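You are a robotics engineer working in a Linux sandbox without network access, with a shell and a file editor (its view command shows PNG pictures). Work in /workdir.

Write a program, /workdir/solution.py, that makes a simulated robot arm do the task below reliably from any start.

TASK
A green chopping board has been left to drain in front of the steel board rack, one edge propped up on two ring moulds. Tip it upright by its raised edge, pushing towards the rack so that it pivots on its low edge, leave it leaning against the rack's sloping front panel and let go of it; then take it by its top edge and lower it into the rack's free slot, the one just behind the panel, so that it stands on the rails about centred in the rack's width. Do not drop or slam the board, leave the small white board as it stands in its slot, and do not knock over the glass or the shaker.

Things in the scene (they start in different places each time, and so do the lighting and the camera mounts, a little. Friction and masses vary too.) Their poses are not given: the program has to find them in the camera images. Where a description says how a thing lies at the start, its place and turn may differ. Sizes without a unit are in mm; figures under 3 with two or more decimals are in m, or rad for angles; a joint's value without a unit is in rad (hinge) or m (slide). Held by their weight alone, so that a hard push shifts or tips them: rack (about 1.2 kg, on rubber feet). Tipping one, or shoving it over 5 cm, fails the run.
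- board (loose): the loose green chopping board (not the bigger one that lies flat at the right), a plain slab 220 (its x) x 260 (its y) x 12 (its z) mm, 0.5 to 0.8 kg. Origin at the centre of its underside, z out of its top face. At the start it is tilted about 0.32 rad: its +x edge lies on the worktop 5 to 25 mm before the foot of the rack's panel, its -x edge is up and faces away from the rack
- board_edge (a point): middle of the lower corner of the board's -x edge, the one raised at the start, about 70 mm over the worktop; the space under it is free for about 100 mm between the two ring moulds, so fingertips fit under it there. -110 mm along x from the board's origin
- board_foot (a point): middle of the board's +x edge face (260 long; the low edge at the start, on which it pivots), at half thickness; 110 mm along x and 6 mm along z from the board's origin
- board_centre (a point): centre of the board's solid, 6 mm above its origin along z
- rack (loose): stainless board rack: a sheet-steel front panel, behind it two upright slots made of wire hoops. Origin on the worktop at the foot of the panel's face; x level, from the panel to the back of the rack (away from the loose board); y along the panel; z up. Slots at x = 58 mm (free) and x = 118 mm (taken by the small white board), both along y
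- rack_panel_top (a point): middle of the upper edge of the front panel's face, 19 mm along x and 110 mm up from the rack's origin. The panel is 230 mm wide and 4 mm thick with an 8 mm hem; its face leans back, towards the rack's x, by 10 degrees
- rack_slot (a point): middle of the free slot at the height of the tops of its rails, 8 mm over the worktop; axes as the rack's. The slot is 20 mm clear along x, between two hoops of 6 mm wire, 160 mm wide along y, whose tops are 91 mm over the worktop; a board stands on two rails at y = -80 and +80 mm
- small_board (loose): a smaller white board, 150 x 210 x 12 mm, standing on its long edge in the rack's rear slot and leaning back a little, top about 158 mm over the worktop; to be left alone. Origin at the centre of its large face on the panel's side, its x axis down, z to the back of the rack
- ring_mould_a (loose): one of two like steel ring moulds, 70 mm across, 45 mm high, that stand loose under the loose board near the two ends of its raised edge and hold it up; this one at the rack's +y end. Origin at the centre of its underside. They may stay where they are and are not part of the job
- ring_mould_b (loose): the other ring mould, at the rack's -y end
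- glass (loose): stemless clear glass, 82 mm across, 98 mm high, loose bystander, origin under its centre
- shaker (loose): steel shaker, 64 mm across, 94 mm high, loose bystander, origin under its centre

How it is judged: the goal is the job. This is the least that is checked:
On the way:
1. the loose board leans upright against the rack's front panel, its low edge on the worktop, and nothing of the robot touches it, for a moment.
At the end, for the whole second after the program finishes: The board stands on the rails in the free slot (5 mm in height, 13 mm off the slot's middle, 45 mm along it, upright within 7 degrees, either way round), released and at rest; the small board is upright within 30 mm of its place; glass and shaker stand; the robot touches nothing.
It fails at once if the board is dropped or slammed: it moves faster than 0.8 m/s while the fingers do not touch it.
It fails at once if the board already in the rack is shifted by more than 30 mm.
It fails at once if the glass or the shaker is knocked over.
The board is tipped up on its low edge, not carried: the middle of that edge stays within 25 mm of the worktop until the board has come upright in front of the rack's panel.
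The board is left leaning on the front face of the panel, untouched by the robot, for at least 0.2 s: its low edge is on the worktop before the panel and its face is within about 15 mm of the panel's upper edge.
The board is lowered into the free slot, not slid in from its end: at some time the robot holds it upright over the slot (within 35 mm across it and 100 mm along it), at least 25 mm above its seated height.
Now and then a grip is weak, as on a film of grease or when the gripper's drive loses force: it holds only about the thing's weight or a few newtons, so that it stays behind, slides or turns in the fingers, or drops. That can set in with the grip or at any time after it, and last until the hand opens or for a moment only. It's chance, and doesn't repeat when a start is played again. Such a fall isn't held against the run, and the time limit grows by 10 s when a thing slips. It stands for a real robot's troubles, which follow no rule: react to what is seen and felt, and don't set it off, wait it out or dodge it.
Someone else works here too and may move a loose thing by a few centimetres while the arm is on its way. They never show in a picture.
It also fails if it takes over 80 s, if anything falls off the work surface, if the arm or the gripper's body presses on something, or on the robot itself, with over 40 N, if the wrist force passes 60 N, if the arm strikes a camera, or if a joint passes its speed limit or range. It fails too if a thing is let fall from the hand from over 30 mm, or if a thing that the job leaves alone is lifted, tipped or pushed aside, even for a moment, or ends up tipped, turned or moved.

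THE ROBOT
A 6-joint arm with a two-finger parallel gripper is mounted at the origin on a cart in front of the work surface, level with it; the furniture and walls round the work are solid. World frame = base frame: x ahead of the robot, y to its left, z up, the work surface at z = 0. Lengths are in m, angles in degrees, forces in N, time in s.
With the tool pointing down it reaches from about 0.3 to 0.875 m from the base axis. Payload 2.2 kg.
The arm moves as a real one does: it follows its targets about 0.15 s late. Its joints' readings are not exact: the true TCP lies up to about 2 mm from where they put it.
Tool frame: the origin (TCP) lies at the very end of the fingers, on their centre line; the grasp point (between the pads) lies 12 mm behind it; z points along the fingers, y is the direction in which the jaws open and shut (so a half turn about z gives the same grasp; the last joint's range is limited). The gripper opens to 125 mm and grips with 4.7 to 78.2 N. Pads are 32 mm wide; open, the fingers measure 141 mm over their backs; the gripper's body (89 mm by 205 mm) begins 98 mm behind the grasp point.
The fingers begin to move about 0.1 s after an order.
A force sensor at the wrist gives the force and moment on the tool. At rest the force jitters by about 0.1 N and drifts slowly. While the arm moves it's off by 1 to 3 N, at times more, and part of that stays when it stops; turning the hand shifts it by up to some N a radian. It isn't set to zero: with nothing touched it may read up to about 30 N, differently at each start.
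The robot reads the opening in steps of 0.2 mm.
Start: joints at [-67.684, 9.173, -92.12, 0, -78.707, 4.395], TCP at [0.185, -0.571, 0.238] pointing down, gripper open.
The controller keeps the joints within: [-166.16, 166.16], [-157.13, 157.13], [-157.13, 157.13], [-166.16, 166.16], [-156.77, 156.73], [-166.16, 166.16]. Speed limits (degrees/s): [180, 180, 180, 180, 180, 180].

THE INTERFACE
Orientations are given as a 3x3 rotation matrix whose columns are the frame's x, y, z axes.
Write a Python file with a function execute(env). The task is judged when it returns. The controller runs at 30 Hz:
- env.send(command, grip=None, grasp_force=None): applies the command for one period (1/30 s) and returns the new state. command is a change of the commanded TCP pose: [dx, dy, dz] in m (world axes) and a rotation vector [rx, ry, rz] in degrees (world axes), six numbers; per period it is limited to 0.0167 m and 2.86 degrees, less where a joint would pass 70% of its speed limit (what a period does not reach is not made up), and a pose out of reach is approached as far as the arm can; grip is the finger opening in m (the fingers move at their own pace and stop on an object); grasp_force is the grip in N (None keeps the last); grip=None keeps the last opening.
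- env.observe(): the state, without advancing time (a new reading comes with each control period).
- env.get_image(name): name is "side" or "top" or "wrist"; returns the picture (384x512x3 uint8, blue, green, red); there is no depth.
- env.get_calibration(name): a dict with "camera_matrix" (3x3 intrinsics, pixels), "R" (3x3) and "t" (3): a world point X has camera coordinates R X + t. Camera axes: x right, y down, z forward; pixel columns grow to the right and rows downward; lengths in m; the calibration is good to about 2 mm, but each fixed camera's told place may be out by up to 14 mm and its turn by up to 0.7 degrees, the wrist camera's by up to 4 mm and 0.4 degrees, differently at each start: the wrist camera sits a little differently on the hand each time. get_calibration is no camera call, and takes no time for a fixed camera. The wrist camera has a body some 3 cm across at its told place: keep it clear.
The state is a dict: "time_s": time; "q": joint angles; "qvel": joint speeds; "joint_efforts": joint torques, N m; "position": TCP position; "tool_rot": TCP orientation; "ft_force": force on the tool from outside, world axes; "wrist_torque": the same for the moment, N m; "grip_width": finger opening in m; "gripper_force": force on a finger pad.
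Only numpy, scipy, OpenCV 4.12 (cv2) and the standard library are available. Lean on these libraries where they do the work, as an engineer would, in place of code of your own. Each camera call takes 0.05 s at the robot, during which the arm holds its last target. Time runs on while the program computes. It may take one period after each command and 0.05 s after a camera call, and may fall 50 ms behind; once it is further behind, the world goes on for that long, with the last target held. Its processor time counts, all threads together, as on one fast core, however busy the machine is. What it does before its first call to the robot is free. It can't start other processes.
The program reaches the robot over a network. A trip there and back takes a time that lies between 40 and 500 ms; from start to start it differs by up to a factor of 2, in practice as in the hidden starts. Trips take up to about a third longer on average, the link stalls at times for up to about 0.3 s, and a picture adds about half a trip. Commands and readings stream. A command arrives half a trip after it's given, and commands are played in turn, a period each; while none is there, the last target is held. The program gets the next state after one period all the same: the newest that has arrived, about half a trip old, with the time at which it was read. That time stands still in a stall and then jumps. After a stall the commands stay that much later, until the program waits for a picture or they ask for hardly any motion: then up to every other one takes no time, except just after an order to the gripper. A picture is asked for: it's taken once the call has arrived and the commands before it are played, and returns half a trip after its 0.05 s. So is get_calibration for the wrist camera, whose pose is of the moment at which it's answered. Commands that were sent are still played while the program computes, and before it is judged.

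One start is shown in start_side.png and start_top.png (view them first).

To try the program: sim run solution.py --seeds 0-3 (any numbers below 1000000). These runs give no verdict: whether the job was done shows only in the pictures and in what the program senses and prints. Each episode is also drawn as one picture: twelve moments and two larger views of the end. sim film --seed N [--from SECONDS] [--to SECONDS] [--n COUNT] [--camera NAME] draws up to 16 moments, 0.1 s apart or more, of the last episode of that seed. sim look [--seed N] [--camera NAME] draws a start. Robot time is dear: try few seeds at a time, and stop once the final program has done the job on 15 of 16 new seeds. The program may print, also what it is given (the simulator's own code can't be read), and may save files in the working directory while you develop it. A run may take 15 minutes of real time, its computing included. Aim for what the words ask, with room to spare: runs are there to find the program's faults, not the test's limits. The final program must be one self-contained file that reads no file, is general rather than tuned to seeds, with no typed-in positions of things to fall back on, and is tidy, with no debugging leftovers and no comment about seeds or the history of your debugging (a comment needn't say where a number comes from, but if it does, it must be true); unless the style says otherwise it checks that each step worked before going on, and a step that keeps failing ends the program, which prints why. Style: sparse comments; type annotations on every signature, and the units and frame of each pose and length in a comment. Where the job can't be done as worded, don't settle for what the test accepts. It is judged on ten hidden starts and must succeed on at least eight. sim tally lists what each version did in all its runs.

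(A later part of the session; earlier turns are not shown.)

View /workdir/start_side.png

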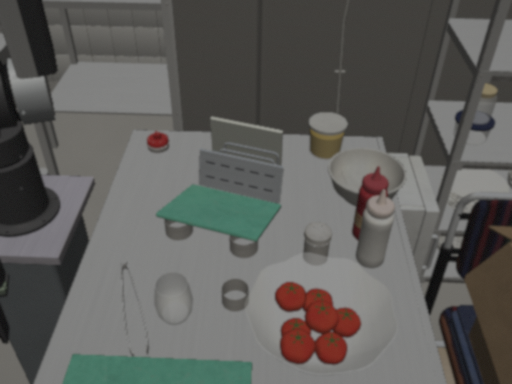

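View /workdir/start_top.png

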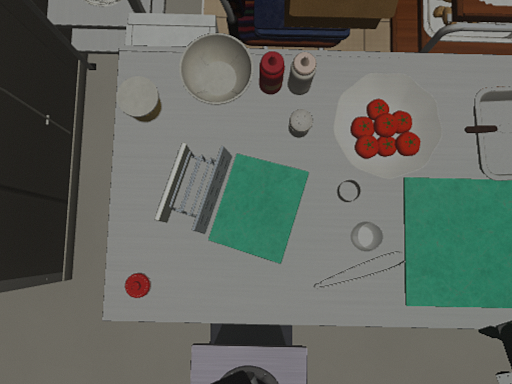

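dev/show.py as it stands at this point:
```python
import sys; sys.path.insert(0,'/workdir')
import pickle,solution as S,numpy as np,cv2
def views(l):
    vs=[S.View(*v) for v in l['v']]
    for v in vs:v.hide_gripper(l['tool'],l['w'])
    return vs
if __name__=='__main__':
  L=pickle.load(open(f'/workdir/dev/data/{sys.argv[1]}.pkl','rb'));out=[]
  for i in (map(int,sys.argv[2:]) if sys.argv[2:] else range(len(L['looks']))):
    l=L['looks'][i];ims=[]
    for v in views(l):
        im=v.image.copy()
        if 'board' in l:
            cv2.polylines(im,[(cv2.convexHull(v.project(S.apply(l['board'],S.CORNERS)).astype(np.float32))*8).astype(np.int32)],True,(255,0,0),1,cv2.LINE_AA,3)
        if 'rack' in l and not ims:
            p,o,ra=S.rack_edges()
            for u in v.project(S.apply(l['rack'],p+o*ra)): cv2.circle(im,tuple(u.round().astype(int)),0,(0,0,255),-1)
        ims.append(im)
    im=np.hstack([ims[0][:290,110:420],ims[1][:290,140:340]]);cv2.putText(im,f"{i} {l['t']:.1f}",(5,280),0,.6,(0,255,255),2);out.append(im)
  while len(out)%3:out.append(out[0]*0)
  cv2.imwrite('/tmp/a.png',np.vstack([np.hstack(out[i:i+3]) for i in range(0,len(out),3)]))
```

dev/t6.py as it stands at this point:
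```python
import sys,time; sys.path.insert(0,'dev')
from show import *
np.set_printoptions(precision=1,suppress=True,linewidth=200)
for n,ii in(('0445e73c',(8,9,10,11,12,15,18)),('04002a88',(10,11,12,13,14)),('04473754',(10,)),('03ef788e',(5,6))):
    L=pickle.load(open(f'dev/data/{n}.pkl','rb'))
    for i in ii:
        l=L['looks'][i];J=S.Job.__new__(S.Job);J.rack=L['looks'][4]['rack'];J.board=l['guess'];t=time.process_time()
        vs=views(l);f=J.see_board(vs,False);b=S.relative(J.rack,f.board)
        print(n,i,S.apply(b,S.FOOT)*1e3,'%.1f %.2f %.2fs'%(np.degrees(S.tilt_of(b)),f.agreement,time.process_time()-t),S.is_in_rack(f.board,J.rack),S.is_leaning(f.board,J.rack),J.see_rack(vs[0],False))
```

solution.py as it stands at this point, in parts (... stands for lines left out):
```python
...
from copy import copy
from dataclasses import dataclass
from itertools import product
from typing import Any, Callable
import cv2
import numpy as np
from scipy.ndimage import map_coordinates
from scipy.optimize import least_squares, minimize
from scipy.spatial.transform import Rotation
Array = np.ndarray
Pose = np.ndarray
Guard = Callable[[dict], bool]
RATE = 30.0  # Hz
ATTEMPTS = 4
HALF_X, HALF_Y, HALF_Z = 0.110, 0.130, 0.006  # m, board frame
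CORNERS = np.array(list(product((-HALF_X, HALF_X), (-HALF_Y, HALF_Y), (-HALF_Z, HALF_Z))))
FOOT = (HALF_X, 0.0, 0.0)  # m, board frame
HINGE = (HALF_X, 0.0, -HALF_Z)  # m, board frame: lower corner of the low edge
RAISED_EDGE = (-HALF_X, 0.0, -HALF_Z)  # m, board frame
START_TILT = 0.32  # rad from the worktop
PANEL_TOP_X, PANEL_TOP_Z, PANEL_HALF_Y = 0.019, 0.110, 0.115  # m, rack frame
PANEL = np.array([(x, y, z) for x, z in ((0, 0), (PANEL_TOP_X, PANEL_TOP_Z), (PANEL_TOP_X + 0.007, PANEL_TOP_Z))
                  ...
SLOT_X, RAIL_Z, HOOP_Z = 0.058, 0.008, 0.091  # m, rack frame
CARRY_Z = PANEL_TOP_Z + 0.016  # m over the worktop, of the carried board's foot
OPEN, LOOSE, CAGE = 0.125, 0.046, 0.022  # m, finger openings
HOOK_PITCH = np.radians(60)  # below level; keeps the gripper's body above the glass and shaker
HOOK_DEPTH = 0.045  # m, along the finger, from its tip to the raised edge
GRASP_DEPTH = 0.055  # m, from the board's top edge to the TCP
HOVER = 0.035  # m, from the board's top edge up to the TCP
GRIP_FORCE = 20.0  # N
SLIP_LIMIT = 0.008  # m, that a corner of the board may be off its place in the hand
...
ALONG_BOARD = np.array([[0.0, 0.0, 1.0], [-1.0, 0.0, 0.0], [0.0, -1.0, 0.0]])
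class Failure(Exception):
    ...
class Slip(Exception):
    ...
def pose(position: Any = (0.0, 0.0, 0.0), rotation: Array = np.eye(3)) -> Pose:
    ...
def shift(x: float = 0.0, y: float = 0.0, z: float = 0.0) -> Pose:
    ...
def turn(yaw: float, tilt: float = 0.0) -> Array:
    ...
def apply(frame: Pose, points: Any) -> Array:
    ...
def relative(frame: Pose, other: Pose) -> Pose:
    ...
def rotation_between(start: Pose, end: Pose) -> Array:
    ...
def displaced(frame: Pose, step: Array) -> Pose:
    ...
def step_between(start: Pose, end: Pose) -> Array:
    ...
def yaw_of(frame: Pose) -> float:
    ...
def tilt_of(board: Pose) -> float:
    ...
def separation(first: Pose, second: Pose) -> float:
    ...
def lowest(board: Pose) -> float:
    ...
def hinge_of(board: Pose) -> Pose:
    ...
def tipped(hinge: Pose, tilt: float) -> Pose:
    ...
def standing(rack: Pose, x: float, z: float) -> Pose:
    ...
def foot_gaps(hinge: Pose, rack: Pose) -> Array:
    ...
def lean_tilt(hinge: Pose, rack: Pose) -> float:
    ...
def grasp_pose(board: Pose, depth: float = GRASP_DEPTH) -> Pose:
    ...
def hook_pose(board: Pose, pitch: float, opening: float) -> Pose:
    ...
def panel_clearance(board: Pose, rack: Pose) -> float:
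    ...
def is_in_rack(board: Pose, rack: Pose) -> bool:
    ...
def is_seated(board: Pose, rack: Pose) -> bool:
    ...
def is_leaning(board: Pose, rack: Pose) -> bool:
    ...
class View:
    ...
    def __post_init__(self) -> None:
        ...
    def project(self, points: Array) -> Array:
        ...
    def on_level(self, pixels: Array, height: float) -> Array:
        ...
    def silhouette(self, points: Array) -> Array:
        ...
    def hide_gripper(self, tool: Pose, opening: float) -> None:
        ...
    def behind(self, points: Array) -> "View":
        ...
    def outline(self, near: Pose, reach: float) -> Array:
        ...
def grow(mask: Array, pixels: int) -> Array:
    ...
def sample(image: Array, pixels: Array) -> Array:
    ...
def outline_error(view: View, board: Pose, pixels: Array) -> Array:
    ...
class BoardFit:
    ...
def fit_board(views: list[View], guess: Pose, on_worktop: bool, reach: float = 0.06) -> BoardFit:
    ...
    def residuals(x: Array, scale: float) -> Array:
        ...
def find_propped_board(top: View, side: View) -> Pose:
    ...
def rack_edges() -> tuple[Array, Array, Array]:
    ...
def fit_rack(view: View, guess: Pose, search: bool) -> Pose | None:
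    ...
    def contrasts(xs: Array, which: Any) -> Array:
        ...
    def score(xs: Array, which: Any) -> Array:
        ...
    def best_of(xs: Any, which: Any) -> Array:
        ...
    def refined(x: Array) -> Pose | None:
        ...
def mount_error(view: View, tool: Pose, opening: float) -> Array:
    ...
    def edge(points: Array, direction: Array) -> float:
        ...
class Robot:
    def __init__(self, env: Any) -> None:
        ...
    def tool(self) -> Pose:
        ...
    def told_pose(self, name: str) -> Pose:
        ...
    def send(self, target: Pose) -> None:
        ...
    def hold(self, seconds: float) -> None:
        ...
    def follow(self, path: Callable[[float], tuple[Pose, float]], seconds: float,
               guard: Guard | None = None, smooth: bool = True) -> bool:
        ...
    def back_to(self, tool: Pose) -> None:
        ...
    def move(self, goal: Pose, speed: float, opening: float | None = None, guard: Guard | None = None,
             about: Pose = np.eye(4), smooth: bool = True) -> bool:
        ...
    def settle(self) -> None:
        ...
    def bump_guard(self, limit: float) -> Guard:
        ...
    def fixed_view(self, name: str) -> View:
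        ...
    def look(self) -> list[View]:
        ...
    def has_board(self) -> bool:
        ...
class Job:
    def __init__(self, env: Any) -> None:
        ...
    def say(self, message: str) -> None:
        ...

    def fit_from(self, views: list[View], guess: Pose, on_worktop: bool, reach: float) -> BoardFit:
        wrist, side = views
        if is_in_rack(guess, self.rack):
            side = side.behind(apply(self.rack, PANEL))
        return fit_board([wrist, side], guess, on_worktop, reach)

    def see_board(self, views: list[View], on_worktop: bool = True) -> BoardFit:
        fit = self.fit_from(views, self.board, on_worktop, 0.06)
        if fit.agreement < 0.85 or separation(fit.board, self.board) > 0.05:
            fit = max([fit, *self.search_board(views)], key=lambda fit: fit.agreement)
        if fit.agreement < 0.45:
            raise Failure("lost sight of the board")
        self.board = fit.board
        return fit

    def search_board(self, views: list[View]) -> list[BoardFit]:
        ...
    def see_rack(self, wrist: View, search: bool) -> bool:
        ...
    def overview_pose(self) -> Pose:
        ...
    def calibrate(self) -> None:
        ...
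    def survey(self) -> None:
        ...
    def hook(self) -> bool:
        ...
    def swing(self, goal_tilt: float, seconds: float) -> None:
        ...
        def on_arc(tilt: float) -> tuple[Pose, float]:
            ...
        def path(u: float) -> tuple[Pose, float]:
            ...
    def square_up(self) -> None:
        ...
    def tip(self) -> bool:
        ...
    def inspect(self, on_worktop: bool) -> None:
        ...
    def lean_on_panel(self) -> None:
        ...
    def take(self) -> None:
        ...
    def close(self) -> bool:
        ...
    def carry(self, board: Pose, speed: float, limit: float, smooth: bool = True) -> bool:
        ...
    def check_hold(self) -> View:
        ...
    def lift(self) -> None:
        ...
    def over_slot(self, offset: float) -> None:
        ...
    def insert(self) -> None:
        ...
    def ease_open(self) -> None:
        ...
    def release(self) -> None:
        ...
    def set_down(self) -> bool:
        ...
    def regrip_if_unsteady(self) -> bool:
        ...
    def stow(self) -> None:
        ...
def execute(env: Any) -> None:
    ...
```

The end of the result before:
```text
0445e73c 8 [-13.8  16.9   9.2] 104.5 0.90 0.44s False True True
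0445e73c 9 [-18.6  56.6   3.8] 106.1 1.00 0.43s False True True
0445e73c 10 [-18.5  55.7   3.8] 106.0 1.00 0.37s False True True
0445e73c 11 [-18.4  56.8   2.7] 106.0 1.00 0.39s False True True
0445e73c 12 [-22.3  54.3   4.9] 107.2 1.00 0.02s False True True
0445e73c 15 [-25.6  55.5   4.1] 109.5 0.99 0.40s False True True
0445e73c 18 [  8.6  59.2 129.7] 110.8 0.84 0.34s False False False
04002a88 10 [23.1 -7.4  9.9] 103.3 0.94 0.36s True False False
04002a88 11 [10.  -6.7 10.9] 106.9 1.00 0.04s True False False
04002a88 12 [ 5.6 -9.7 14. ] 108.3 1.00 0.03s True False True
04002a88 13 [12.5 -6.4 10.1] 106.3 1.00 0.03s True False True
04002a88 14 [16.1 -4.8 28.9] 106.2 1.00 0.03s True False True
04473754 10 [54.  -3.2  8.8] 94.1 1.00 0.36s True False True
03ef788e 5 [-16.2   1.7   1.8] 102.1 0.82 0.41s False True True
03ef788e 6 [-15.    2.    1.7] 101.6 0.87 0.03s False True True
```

```bash
cd /workdir; python3 - <<'E'
import sys; sys.path.insert(0,'dev')
from show import *
np.set_printoptions(precision=1,suppress=True,linewidth=200)
z=[]
for n,i in (('03ef788e',4),('03ef788e',5),('03ef788e',7),('03ef788e',8),('0445e73c',18),('0445e73c',8)):
    L=pickle.load(open(f'dev/data/{n}.pkl','rb'))
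    l=L['looks'][i];v=views(l)[1];im=cv2.resize(v.image,None,fx=3,fy=3,interpolation=cv2.INTER_CUBIC)
    for p in v.outline(l['board'],.06):cv2.circle(im,tuple((p*3+1).astype(int)),1,(0,0,255),-1)
    cv2.polylines(im,[(cv2.convexHull(v.project(S.apply(l['board'],S.CORNERS)).astype(np.float32))*3+1).round().astype(np.int32)],True,(255,0,0),1)
    z.append(im[150:660,450:960])
cv2.imwrite('/tmp/a.png',np.vstack([np.hstack(z[:3]),np.hstack(z[3:])]))
E
```

View /tmp/a.png

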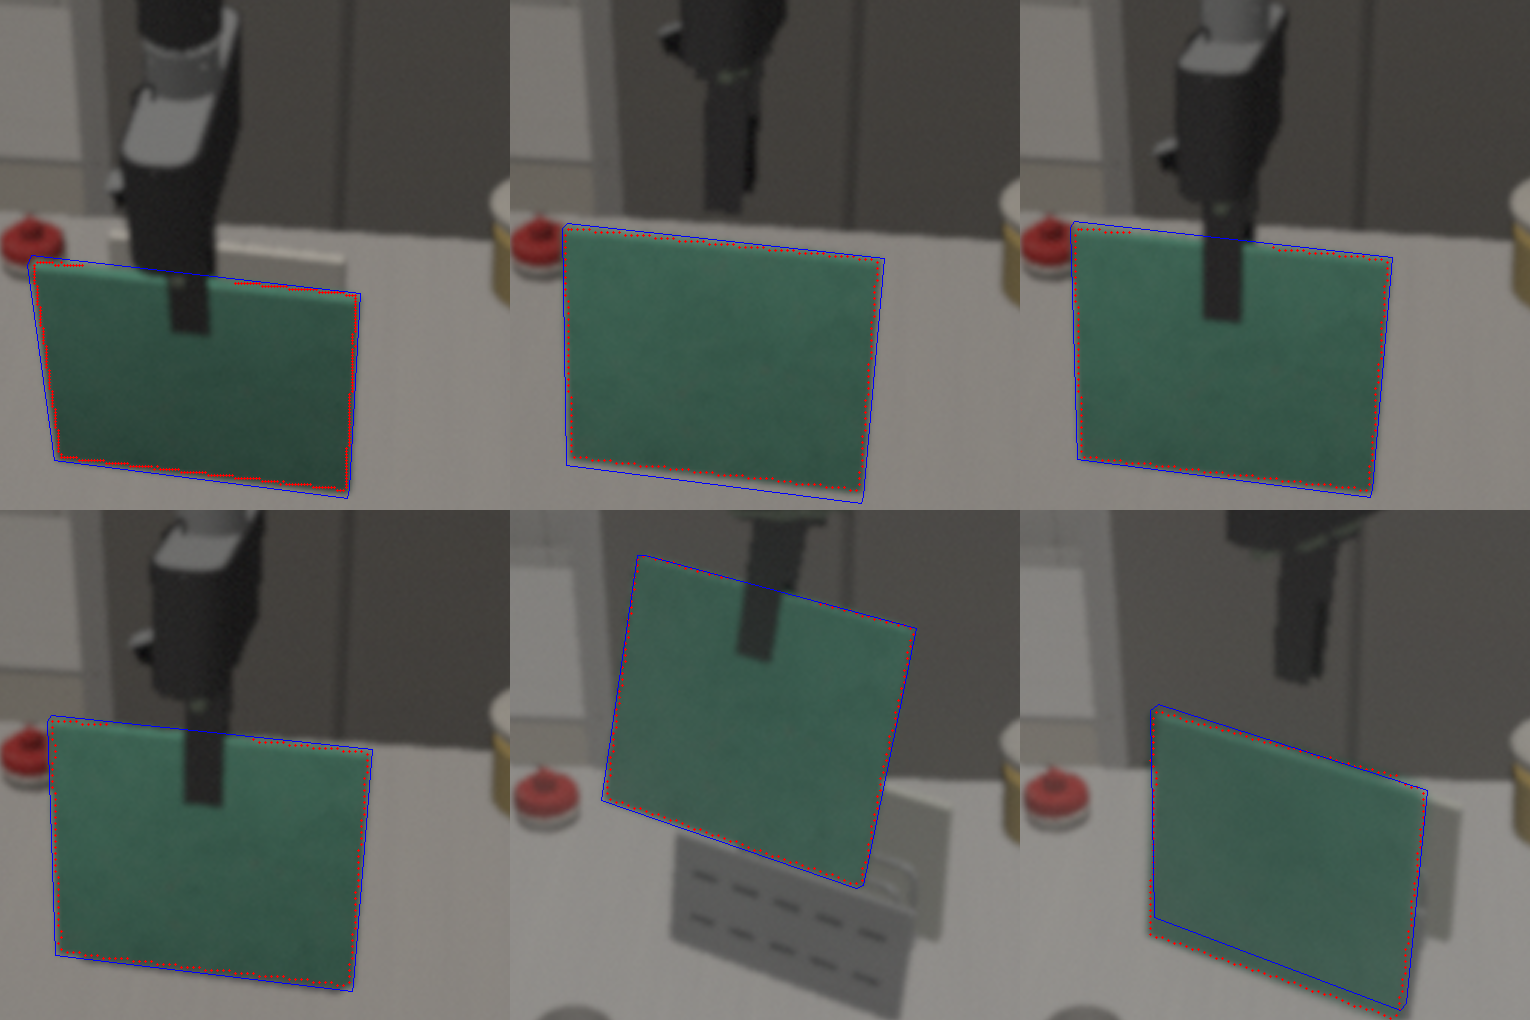

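```bash
cd /workdir; python3 - <<'E'
s=open('solution.py').read()
i=s.index("        wrist, side = views\n"); j=s.index("    def see_board")
s=s[:i]+'''        """Fit the board, minding the panel in each view that has it between camera and board."""
        face = self.rack @ pose(rotation=turn(0, np.arctan2(PANEL_TOP_X, PANEL_TOP_Z)))
        far_side = -1 if is_in_rack(guess, self.rack) else 1
        views = [view.behind(apply(self.rack, PANEL)) if far_side * relative(face, view.camera)[0, 3] > 0.02 else view
                 for view in views]
        return fit_board(views, guess, on_worktop, reach)

'''+s[j:]
open('solution.py','w').write(s)
E
python3 dev/t6.py; i=15; for k in top trav2 stay mid square; do sim run dev/f_$k.py --seeds $i > /tmp/o_$k.txt; i=$((i+1)); echo == $k; grep -v "#[0-3] \|rack True d\[ *-\?[0-2]\.[0-9]* " /tmp/o_$k.txt; done
```

```text
0445e73c 8 [-13.8  16.9   9.2] 104.5 0.90 0.43s False True True
0445e73c 9 [-18.6  56.6   3.8] 106.1 1.00 0.43s False True True
0445e73c 10 [-18.5  55.7   3.8] 106.0 1.00 0.37s False True True
0445e73c 11 [-18.4  56.8   2.7] 106.0 1.00 0.41s False True True
0445e73c 12 [-22.3  54.1   5. ] 107.3 1.00 0.03s False True True
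0445e73c 15 [-25.7  55.8   3.7] 109.6 0.98 0.43s False True True
0445e73c 18 [  8.6  59.2 129.7] 110.8 0.84 0.33s False False False
04002a88 10 [12.8 -9.  10.6] 106.1 1.00 0.33s True False False
04002a88 11 [10.  -6.7 10.9] 106.9 1.00 0.03s True False False
04002a88 12 [ 5.6 -9.7 14. ] 108.3 1.00 0.03s True False True
04002a88 13 [12.5 -6.4 10.1] 106.3 1.00 0.03s True False True
04002a88 14 [16.1 -4.8 28.9] 106.2 1.00 0.02s True False True
04473754 10 [54.  -3.2  8.8] 94.1 1.00 0.33s True False True
03ef788e 5 [-8.   3.6 -0.3] 99.8 0.90 0.04s False True True
03ef788e 6 [-15.    2.    1.7] 101.6 0.87 0.03s False True True
== top
seed 15: ran (43.66 s, 0.51 s of it while the program computed)
  peaks (forces smoothed over 0.04 s; joint_speed as a share of its limit): {'wrist_N': 7.62, 'joint_speed': 0.34}
  printed:
    mount [-0.1  4.3  2.3] side [ 0.4 -0. ]
     13.8 #4 tip        foot[ -6.2 -13.8   0.6] yaw -0.8 tilt 84.9 roll 0.1 sep 1.1 agr 1.00 F[-3.8 -1.8  3.7] w 22.1
     17.3 #5 inspect    foot[ -6.3 -15.9   1.4] yaw 0.1 tilt 99.5 roll 0.2 sep 2.4 agr 1.00 F[-3.4 -1.6  3.1] w 46.1
     17.3 s  the board leans on the panel
     19.4 #6 take       foot[ -6.3 -14.6   1. ] yaw 0.1 tilt 99.5 roll 0.0 sep 1.8 agr 1.00 F[-3.5 -1.4  3.3] w 46.1
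     21.4 #7 check_hold foot[ -5.4 -14.1  18.7] yaw -0.1 tilt 98.4 roll 0.2 sep 1.7 agr 1.00 F[-3.6 -1.4 -2.5] w 12.0
    INJECT 22.3667 [  9.4 -14.3 124.6]
     23.0 s  the board has left the fingers
     25.3 #9 inspect    foot[-8.8 -7.1  0.9] yaw 0.8 tilt 100.8 roll 0.3 sep 128.9 agr 1.00 F[-3.4 -1.3  3.2] w 46.1
     27.2 #10 inspect    foot[-8.5 -6.   1.3] yaw 0.5 tilt 100.6 roll 0.1 sep 1.1 agr 1.00 F[-3.5 -1.6  3.6] w 46.1
     29.3 #11 take       foot[-8.7 -4.8  1.2] yaw 0.7 tilt 100.7 roll 0.1 sep 1.3 agr 1.00 F[-3.6 -1.4  3.3] w 46.1
     31.2 #12 check_hold foot[-7.3 -4.5 18.7] yaw 0.5 tilt 99.4 roll 0.1 sep 2.2 agr 1.00 F[-3.8 -1.4 -2.5] w 12.0
     32.8 #13 check_hold foot[ 12.2  -5.1 125.9] yaw 0.6 tilt 99.2 roll 0.2 sep 3.0 agr 1.00 F[-3.6 -1.3 -2.4] w 12.0
     34.0 #14 check_hold foot[ 58.7  -0.1 125. ] yaw -0.2 tilt 90.0 roll 0.3 sep 1.9 agr 1.00 F[-3.8 -1.5 -2.3] w 12.0
     36.6 #15 check_hold foot[64.7  3.1 72. ] yaw -0.1 tilt 88.4 roll 1.2 sep 8.2 agr 1.00 F[-3.6 -1.5 -2.2] w 12.0
     40.0 guard tripped; z 174.0 foot z 8.8 [-3.7 -2.4  5.9]
     42.3 #16 inspect    foot[62.2  0.2  8.5] yaw 0.2 tilt 89.3 roll 0.7 sep 3.5 agr 1.00 F[-3.3 -1.4  3.4] w 46.1
     42.3 s  the board stands in the slot
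    log 043fddfc
seed 15 drawn, picture: /workdir/pics/film_17_15.png
1 run
== trav2
seed 16: ran (42.64 s, 0.58 s of it while the program computed)
  peaks (forces smoothed over 0.04 s; joint_speed as a share of its limit): {'wrist_N': 32.92, 'joint_speed': 0.32}
  printed:
    mount [2.4 0.9 1.6] side [2.5 1.7]
     14.3 #4 tip        foot[ -9.6 -14.3   0.6] yaw 1.5 tilt 85.2 roll -0.1 sep 0.9 agr 1.00 F[6.8 0.3 4.7] w 22.1
     18.0 #5 inspect    foot[-10.3 -16.6   1.8] yaw 1.2 tilt 100.3 roll -0.3 sep 3.9 agr 1.00 F[6.9 0.1 4.8] w 46.1
     18.0 s  the board leans on the panel
     20.2 #6 take       foot[ -8.9 -14.    1.8] yaw 1.2 tilt 100.1 roll -0.3 sep 3.0 agr 1.00 F[6.9 0.4 5. ] w 46.1
     22.2 #7 check_hold foot[-11.7 -14.3  18.5] yaw 1.2 tilt 99.8 roll -0.6 sep 3.2 agr 1.00 F[ 6.7  0.1 -2.8] w 12.0
     23.9 #8 check_hold foot[  5.1 -12.5 126.8] yaw 1.1 tilt 100.2 roll -0.4 sep 3.8 agr 1.00 F[ 6.9  0.2 -2.5] w 12.0
    INJECT 24.2583 [ 36.8  -5.3 126.7]
     25.1 #9 check_hold foot[44.2 -4.2 92.7] yaw 0.6 tilt 93.6 roll -0.2 sep 38.6 agr 1.00 F[ 7.8 -1.1 12.2] w 12.6
     25.1 s  the board has moved in the fingers
     26.0 guard tripped; z 292.8 foot z 126.9 [6.8 0.1 8.8]
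     26.6 #10 set_down   foot[43.6 -4.  92.8] yaw 0.4 tilt 94.1 roll -0.2 sep 61.9 agr 1.00 F[6.1 0.4 9.2] w 12.8
     27.9 #11 regrip_if_unsteady foot[43.6 -3.5 92.8] yaw 0.5 tilt 95.3 roll -0.2 sep 4.7 agr 1.00 F[7.  0.8 4.6] w 22.1
     31.0 #12 check_hold foot[ 43.3  -2.9 108.4] yaw 0.5 tilt 95.9 roll -0.2 sep 3.2 agr 1.00 F[ 6.7  0.2 -2.4] w 12.0
     32.0 #13 check_hold foot[ 45.4  -3.2 125.1] yaw 0.6 tilt 95.8 roll -0.2 sep 2.7 agr 1.00 F[ 6.8  0.2 -2.8] w 12.0
     32.9 #14 check_hold foot[ 55.7   0.1 125.8] yaw 0.1 tilt 90.8 roll -0.1 sep 3.2 agr 1.00 F[ 6.9  0.3 -2.9] w 12.0
     35.5 #15 check_hold foot[57.7  0.4 69.6] yaw 0.0 tilt 90.2 roll -0.1 sep 1.8 agr 1.00 F[ 6.6  0.3 -2.8] w 12.0
     38.9 guard tripped; z 174.8 foot z 9.8 [ 1.8  1.1 11.1]
     41.2 #16 inspect    foot[58.1 -2.8  9.6] yaw 0.2 tilt 90.2 roll -0.3 sep 2.5 agr 1.00 F[6.5 0.4 4.5] w 46.1
     41.2 s  the board stands in the slot
    log 04156a70
seed 16 drawn, picture: /workdir/pics/film_18_16.png
1 run
== stay
seed 17: ran (42.64 s, 0.26 s of it while the program computed)
  peaks (forces smoothed over 0.04 s; joint_speed as a share of its limit): {'wrist_N': 8.11, 'joint_speed': 0.31}
  printed:
    mount [-2.   1.   2.6] side [-4.1  2.1]
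     14.2 #4 tip        foot[-8.8 -1.3  0.5] yaw 0.4 tilt 85.3 roll -0.0 sep 1.1 agr 1.00 F[ 7.8  0.  -3.3] w 22.1
     17.8 #5 inspect    foot[-9.8 -3.4  1.5] yaw 0.3 tilt 100.7 roll -0.1 sep 2.6 agr 1.00 F[ 8.   0.1 -3.1] w 46.1
     17.8 s  the board leans on the panel
     20.1 #6 take       foot[-6.9 -1.9  1.3] yaw 0.2 tilt 100.1 roll -0.2 sep 3.5 agr 1.00 F[ 7.9 -0.1 -3.2] w 46.1
    INJECT 21.225 [-6.9 -1.9  2.7]
     22.2 #7 check_hold foot[-7.9 -2.1  0.8] yaw 0.1 tilt 98.7 roll -0.3 sep 19.2 agr 1.00 F[ 7.9  0.5 -3.7] w 12.8
     22.2 s  the board has moved in the fingers
     24.6 #8 inspect    foot[-7.5 -3.7  1.6] yaw 0.5 tilt 100.4 roll -0.2 sep 6.9 agr 1.00 F[ 7.8 -0.1 -3.1] w 46.1
     25.6 #9 inspect    foot[-7.1 -3.4  1.3] yaw 0.4 tilt 100.2 roll -0.1 sep 1.1 agr 1.00 F[ 8.   0.1 -3. ] w 46.1
     27.7 #10 take       foot[-6.7 -2.1  1.1] yaw 0.3 tilt 100.2 roll -0.1 sep 1.5 agr 1.00 F[ 8.1  0.2 -3. ] w 46.1
     29.9 #11 check_hold foot[-7.3 -1.1 18.4] yaw 0.1 tilt 99.5 roll -0.3 sep 2.2 agr 1.00 F[ 7.9 -0.1 -9.6] w 12.0
     31.6 #12 check_hold foot[ 11.4  -0.9 126. ] yaw 0.2 tilt 99.4 roll -0.2 sep 1.6 agr 1.00 F[ 7.7  0.1 -9.6] w 12.0
     32.8 #13 check_hold foot[ 57.6   0.7 124.5] yaw -0.2 tilt 90.3 roll -0.1 sep 1.8 agr 1.00 F[ 8.2  0.1 -9.7] w 12.0
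     35.4 #14 check_hold foot[61.   0.5 69.9] yaw -0.2 tilt 89.4 roll -0.1 sep 3.4 agr 1.00 F[ 8.   0.2 -9.7] w 12.0
     38.9 guard tripped; z 173.6 foot z 8.5 [4.9 0.6 1.6]
     41.3 #15 inspect    foot[60.  -1.4  8.1] yaw -0.1 tilt 89.7 roll -0.1 sep 2.5 agr 1.00 F[ 7.9  0.4 -2.8] w 46.1
     41.3 s  the board stands in the slot
    log 045951c6
seed 17 drawn, picture: /workdir/pics/film_19_17.png
1 run
== mid
seed 18: ran (44.61 s, 0.59 s of it while the program computed)
  peaks (forces smoothed over 0.04 s; joint_speed as a share of its limit): {'wrist_N': 9.03, 'joint_speed': 0.36}
  printed:
    mount [ 2.6 -0.1  2.6] side [-1.6 -5.4]
     14.1 #4 tip        foot[-7.2  7.2  0.5] yaw -0.1 tilt 85.3 roll -0.0 sep 2.0 agr 1.00 F[-4.3 -9.1  0.6] w 22.1
     17.6 #5 inspect    foot[-8.8  3.1  1.6] yaw 0.3 tilt 100.5 roll -0.2 sep 4.1 agr 1.00 F[-4.2 -9.3  0.9] w 46.1
     17.6 s  the board leans on the panel
     19.8 #6 take       foot[-7.8  5.6  1.4] yaw 0.3 tilt 100.3 roll -0.1 sep 2.7 agr 1.00 F[-4.4 -9.5  0.8] w 46.1
     21.8 #7 check_hold foot[-7.7  6.  17.9] yaw 0.1 tilt 99.4 roll -0.3 sep 2.4 agr 1.00 F[-4.3 -9.2 -6.4] w 12.0
    INJECT 22.3667 [ 0.2  6.1 71.1]
     23.5 s  the board has left the fingers
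     25.8 #9 inspect    foot[-15.8  30.7   2.9] yaw -0.0 tilt 104.7 roll -0.4 sep 132.1 agr 1.00 F[-4.2 -9.2  1.1] w 46.1
     27.8 #10 inspect    foot[-15.4  30.3   1.9] yaw 0.2 tilt 104.6 roll -0.2 sep 1.7 agr 1.00 F[-4.3 -9.6  1.2] w 46.1
     30.0 #11 take       foot[-15.1  31.8   2.1] yaw 0.2 tilt 104.6 roll -0.3 sep 1.8 agr 1.00 F[-4.3 -9.5  1. ] w 46.1
     32.1 #12 check_hold foot[-13.6  32.   20.3] yaw -0.0 tilt 103.6 roll -0.3 sep 1.0 agr 1.00 F[-4.3 -9.5 -6.4] w 12.0
     33.8 #13 check_hold foot[ 12.6  33.5 125.1] yaw -0.0 tilt 103.7 roll -0.1 sep 2.4 agr 1.00 F[-4.3 -9.4 -6.4] w 12.0
     35.1 #14 check_hold foot[ 57.5   1.7 123.1] yaw -0.2 tilt 90.4 roll 0.1 sep 3.3 agr 1.00 F[-4.1 -9.  -7.1] w 12.0
     37.6 #15 check_hold foot[59.9  1.8 69.7] yaw -0.4 tilt 89.8 roll 0.4 sep 2.6 agr 1.00 F[-4.2 -9.2 -6.8] w 12.0
     40.9 guard tripped; z 174.5 foot z 9.5 [-7.3 -8.7  4. ]
     43.2 #16 inspect    foot[57.8 -1.5 10.7] yaw -0.4 tilt 90.2 roll 0.2 sep 2.1 agr 0.99 F[-4.4 -9.   0.5] w 46.1
     43.2 s  the board stands in the slot
    log 03d5b112
seed 18 drawn, picture: /workdir/pics/film_20_18.png
1 run
== square
seed 19: ran (36.28 s, 0.33 s of it while the program computed)
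  peaks (forces smoothed over 0.04 s; joint_speed as a share of its limit): {'wrist_N': 7.97, 'joint_speed': 0.36}
  printed:
    mount [ 0.7  2.5 -0.3] side [0.9 0.6]
     13.9 #4 tip        foot[-9.1 12.9  0.8] yaw -0.1 tilt 85.3 roll -0.1 sep 1.1 agr 1.00 F[-4.1 -7.6  7.7] w 22.1
     13.9 s  the board's foot is too far from the panel
     16.5 #5 tip        foot[-9.6 -0.6  0.5] yaw -0.1 tilt 89.4 roll -0.2 sep 4.6 agr 1.00 F[-4.1 -7.6  8. ] w 22.1
     19.9 #6 inspect    foot[-11.2  -4.1   1.8] yaw 0.7 tilt 102.2 roll -0.2 sep 2.7 agr 1.00 F[-4.  -7.9  8. ] w 46.1
     19.9 s  the board leans on the panel
     22.0 #7 take       foot[-11.2  -1.6   1.8] yaw 0.7 tilt 102.2 roll -0.2 sep 2.7 agr 1.00 F[-3.8 -7.8  7.7] w 46.1
     24.1 #8 check_hold foot[-10.   -1.9  19.6] yaw 0.4 tilt 101.3 roll -0.6 sep 2.0 agr 1.00 F[-3.9 -7.8  1.3] w 12.0
     25.7 #9 check_hold foot[ 11.6  -0.9 126.1] yaw 0.5 tilt 101.4 roll -0.5 sep 2.2 agr 1.00 F[-4.1 -7.7  1.2] w 12.0
     26.8 #10 check_hold foot[ 57.4   0.2 125. ] yaw -0.2 tilt 90.4 roll -0.3 sep 2.0 agr 1.00 F[-3.9 -7.6  1.7] w 12.0
     29.3 #11 check_hold foot[60.5  2.  71.4] yaw -0.3 tilt 89.6 roll 0.5 sep 3.3 agr 1.00 F[-4.  -7.6  1.6] w 12.0
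     32.6 guard tripped; z 174.5 foot z 9.5 [-7.6 -7.6 13.9]
     34.9 #12 inspect    foot[53.5 -3.2 10. ] yaw -0.4 tilt 91.3 roll -0.4 sep 7.1 agr 0.98 F[-3.9 -7.7  7.7] w 46.1
     34.9 s  the board stands in the slot
    log 047e4fd9
seed 19 drawn, picture: /workdir/pics/film_21_19.png
1 run
```

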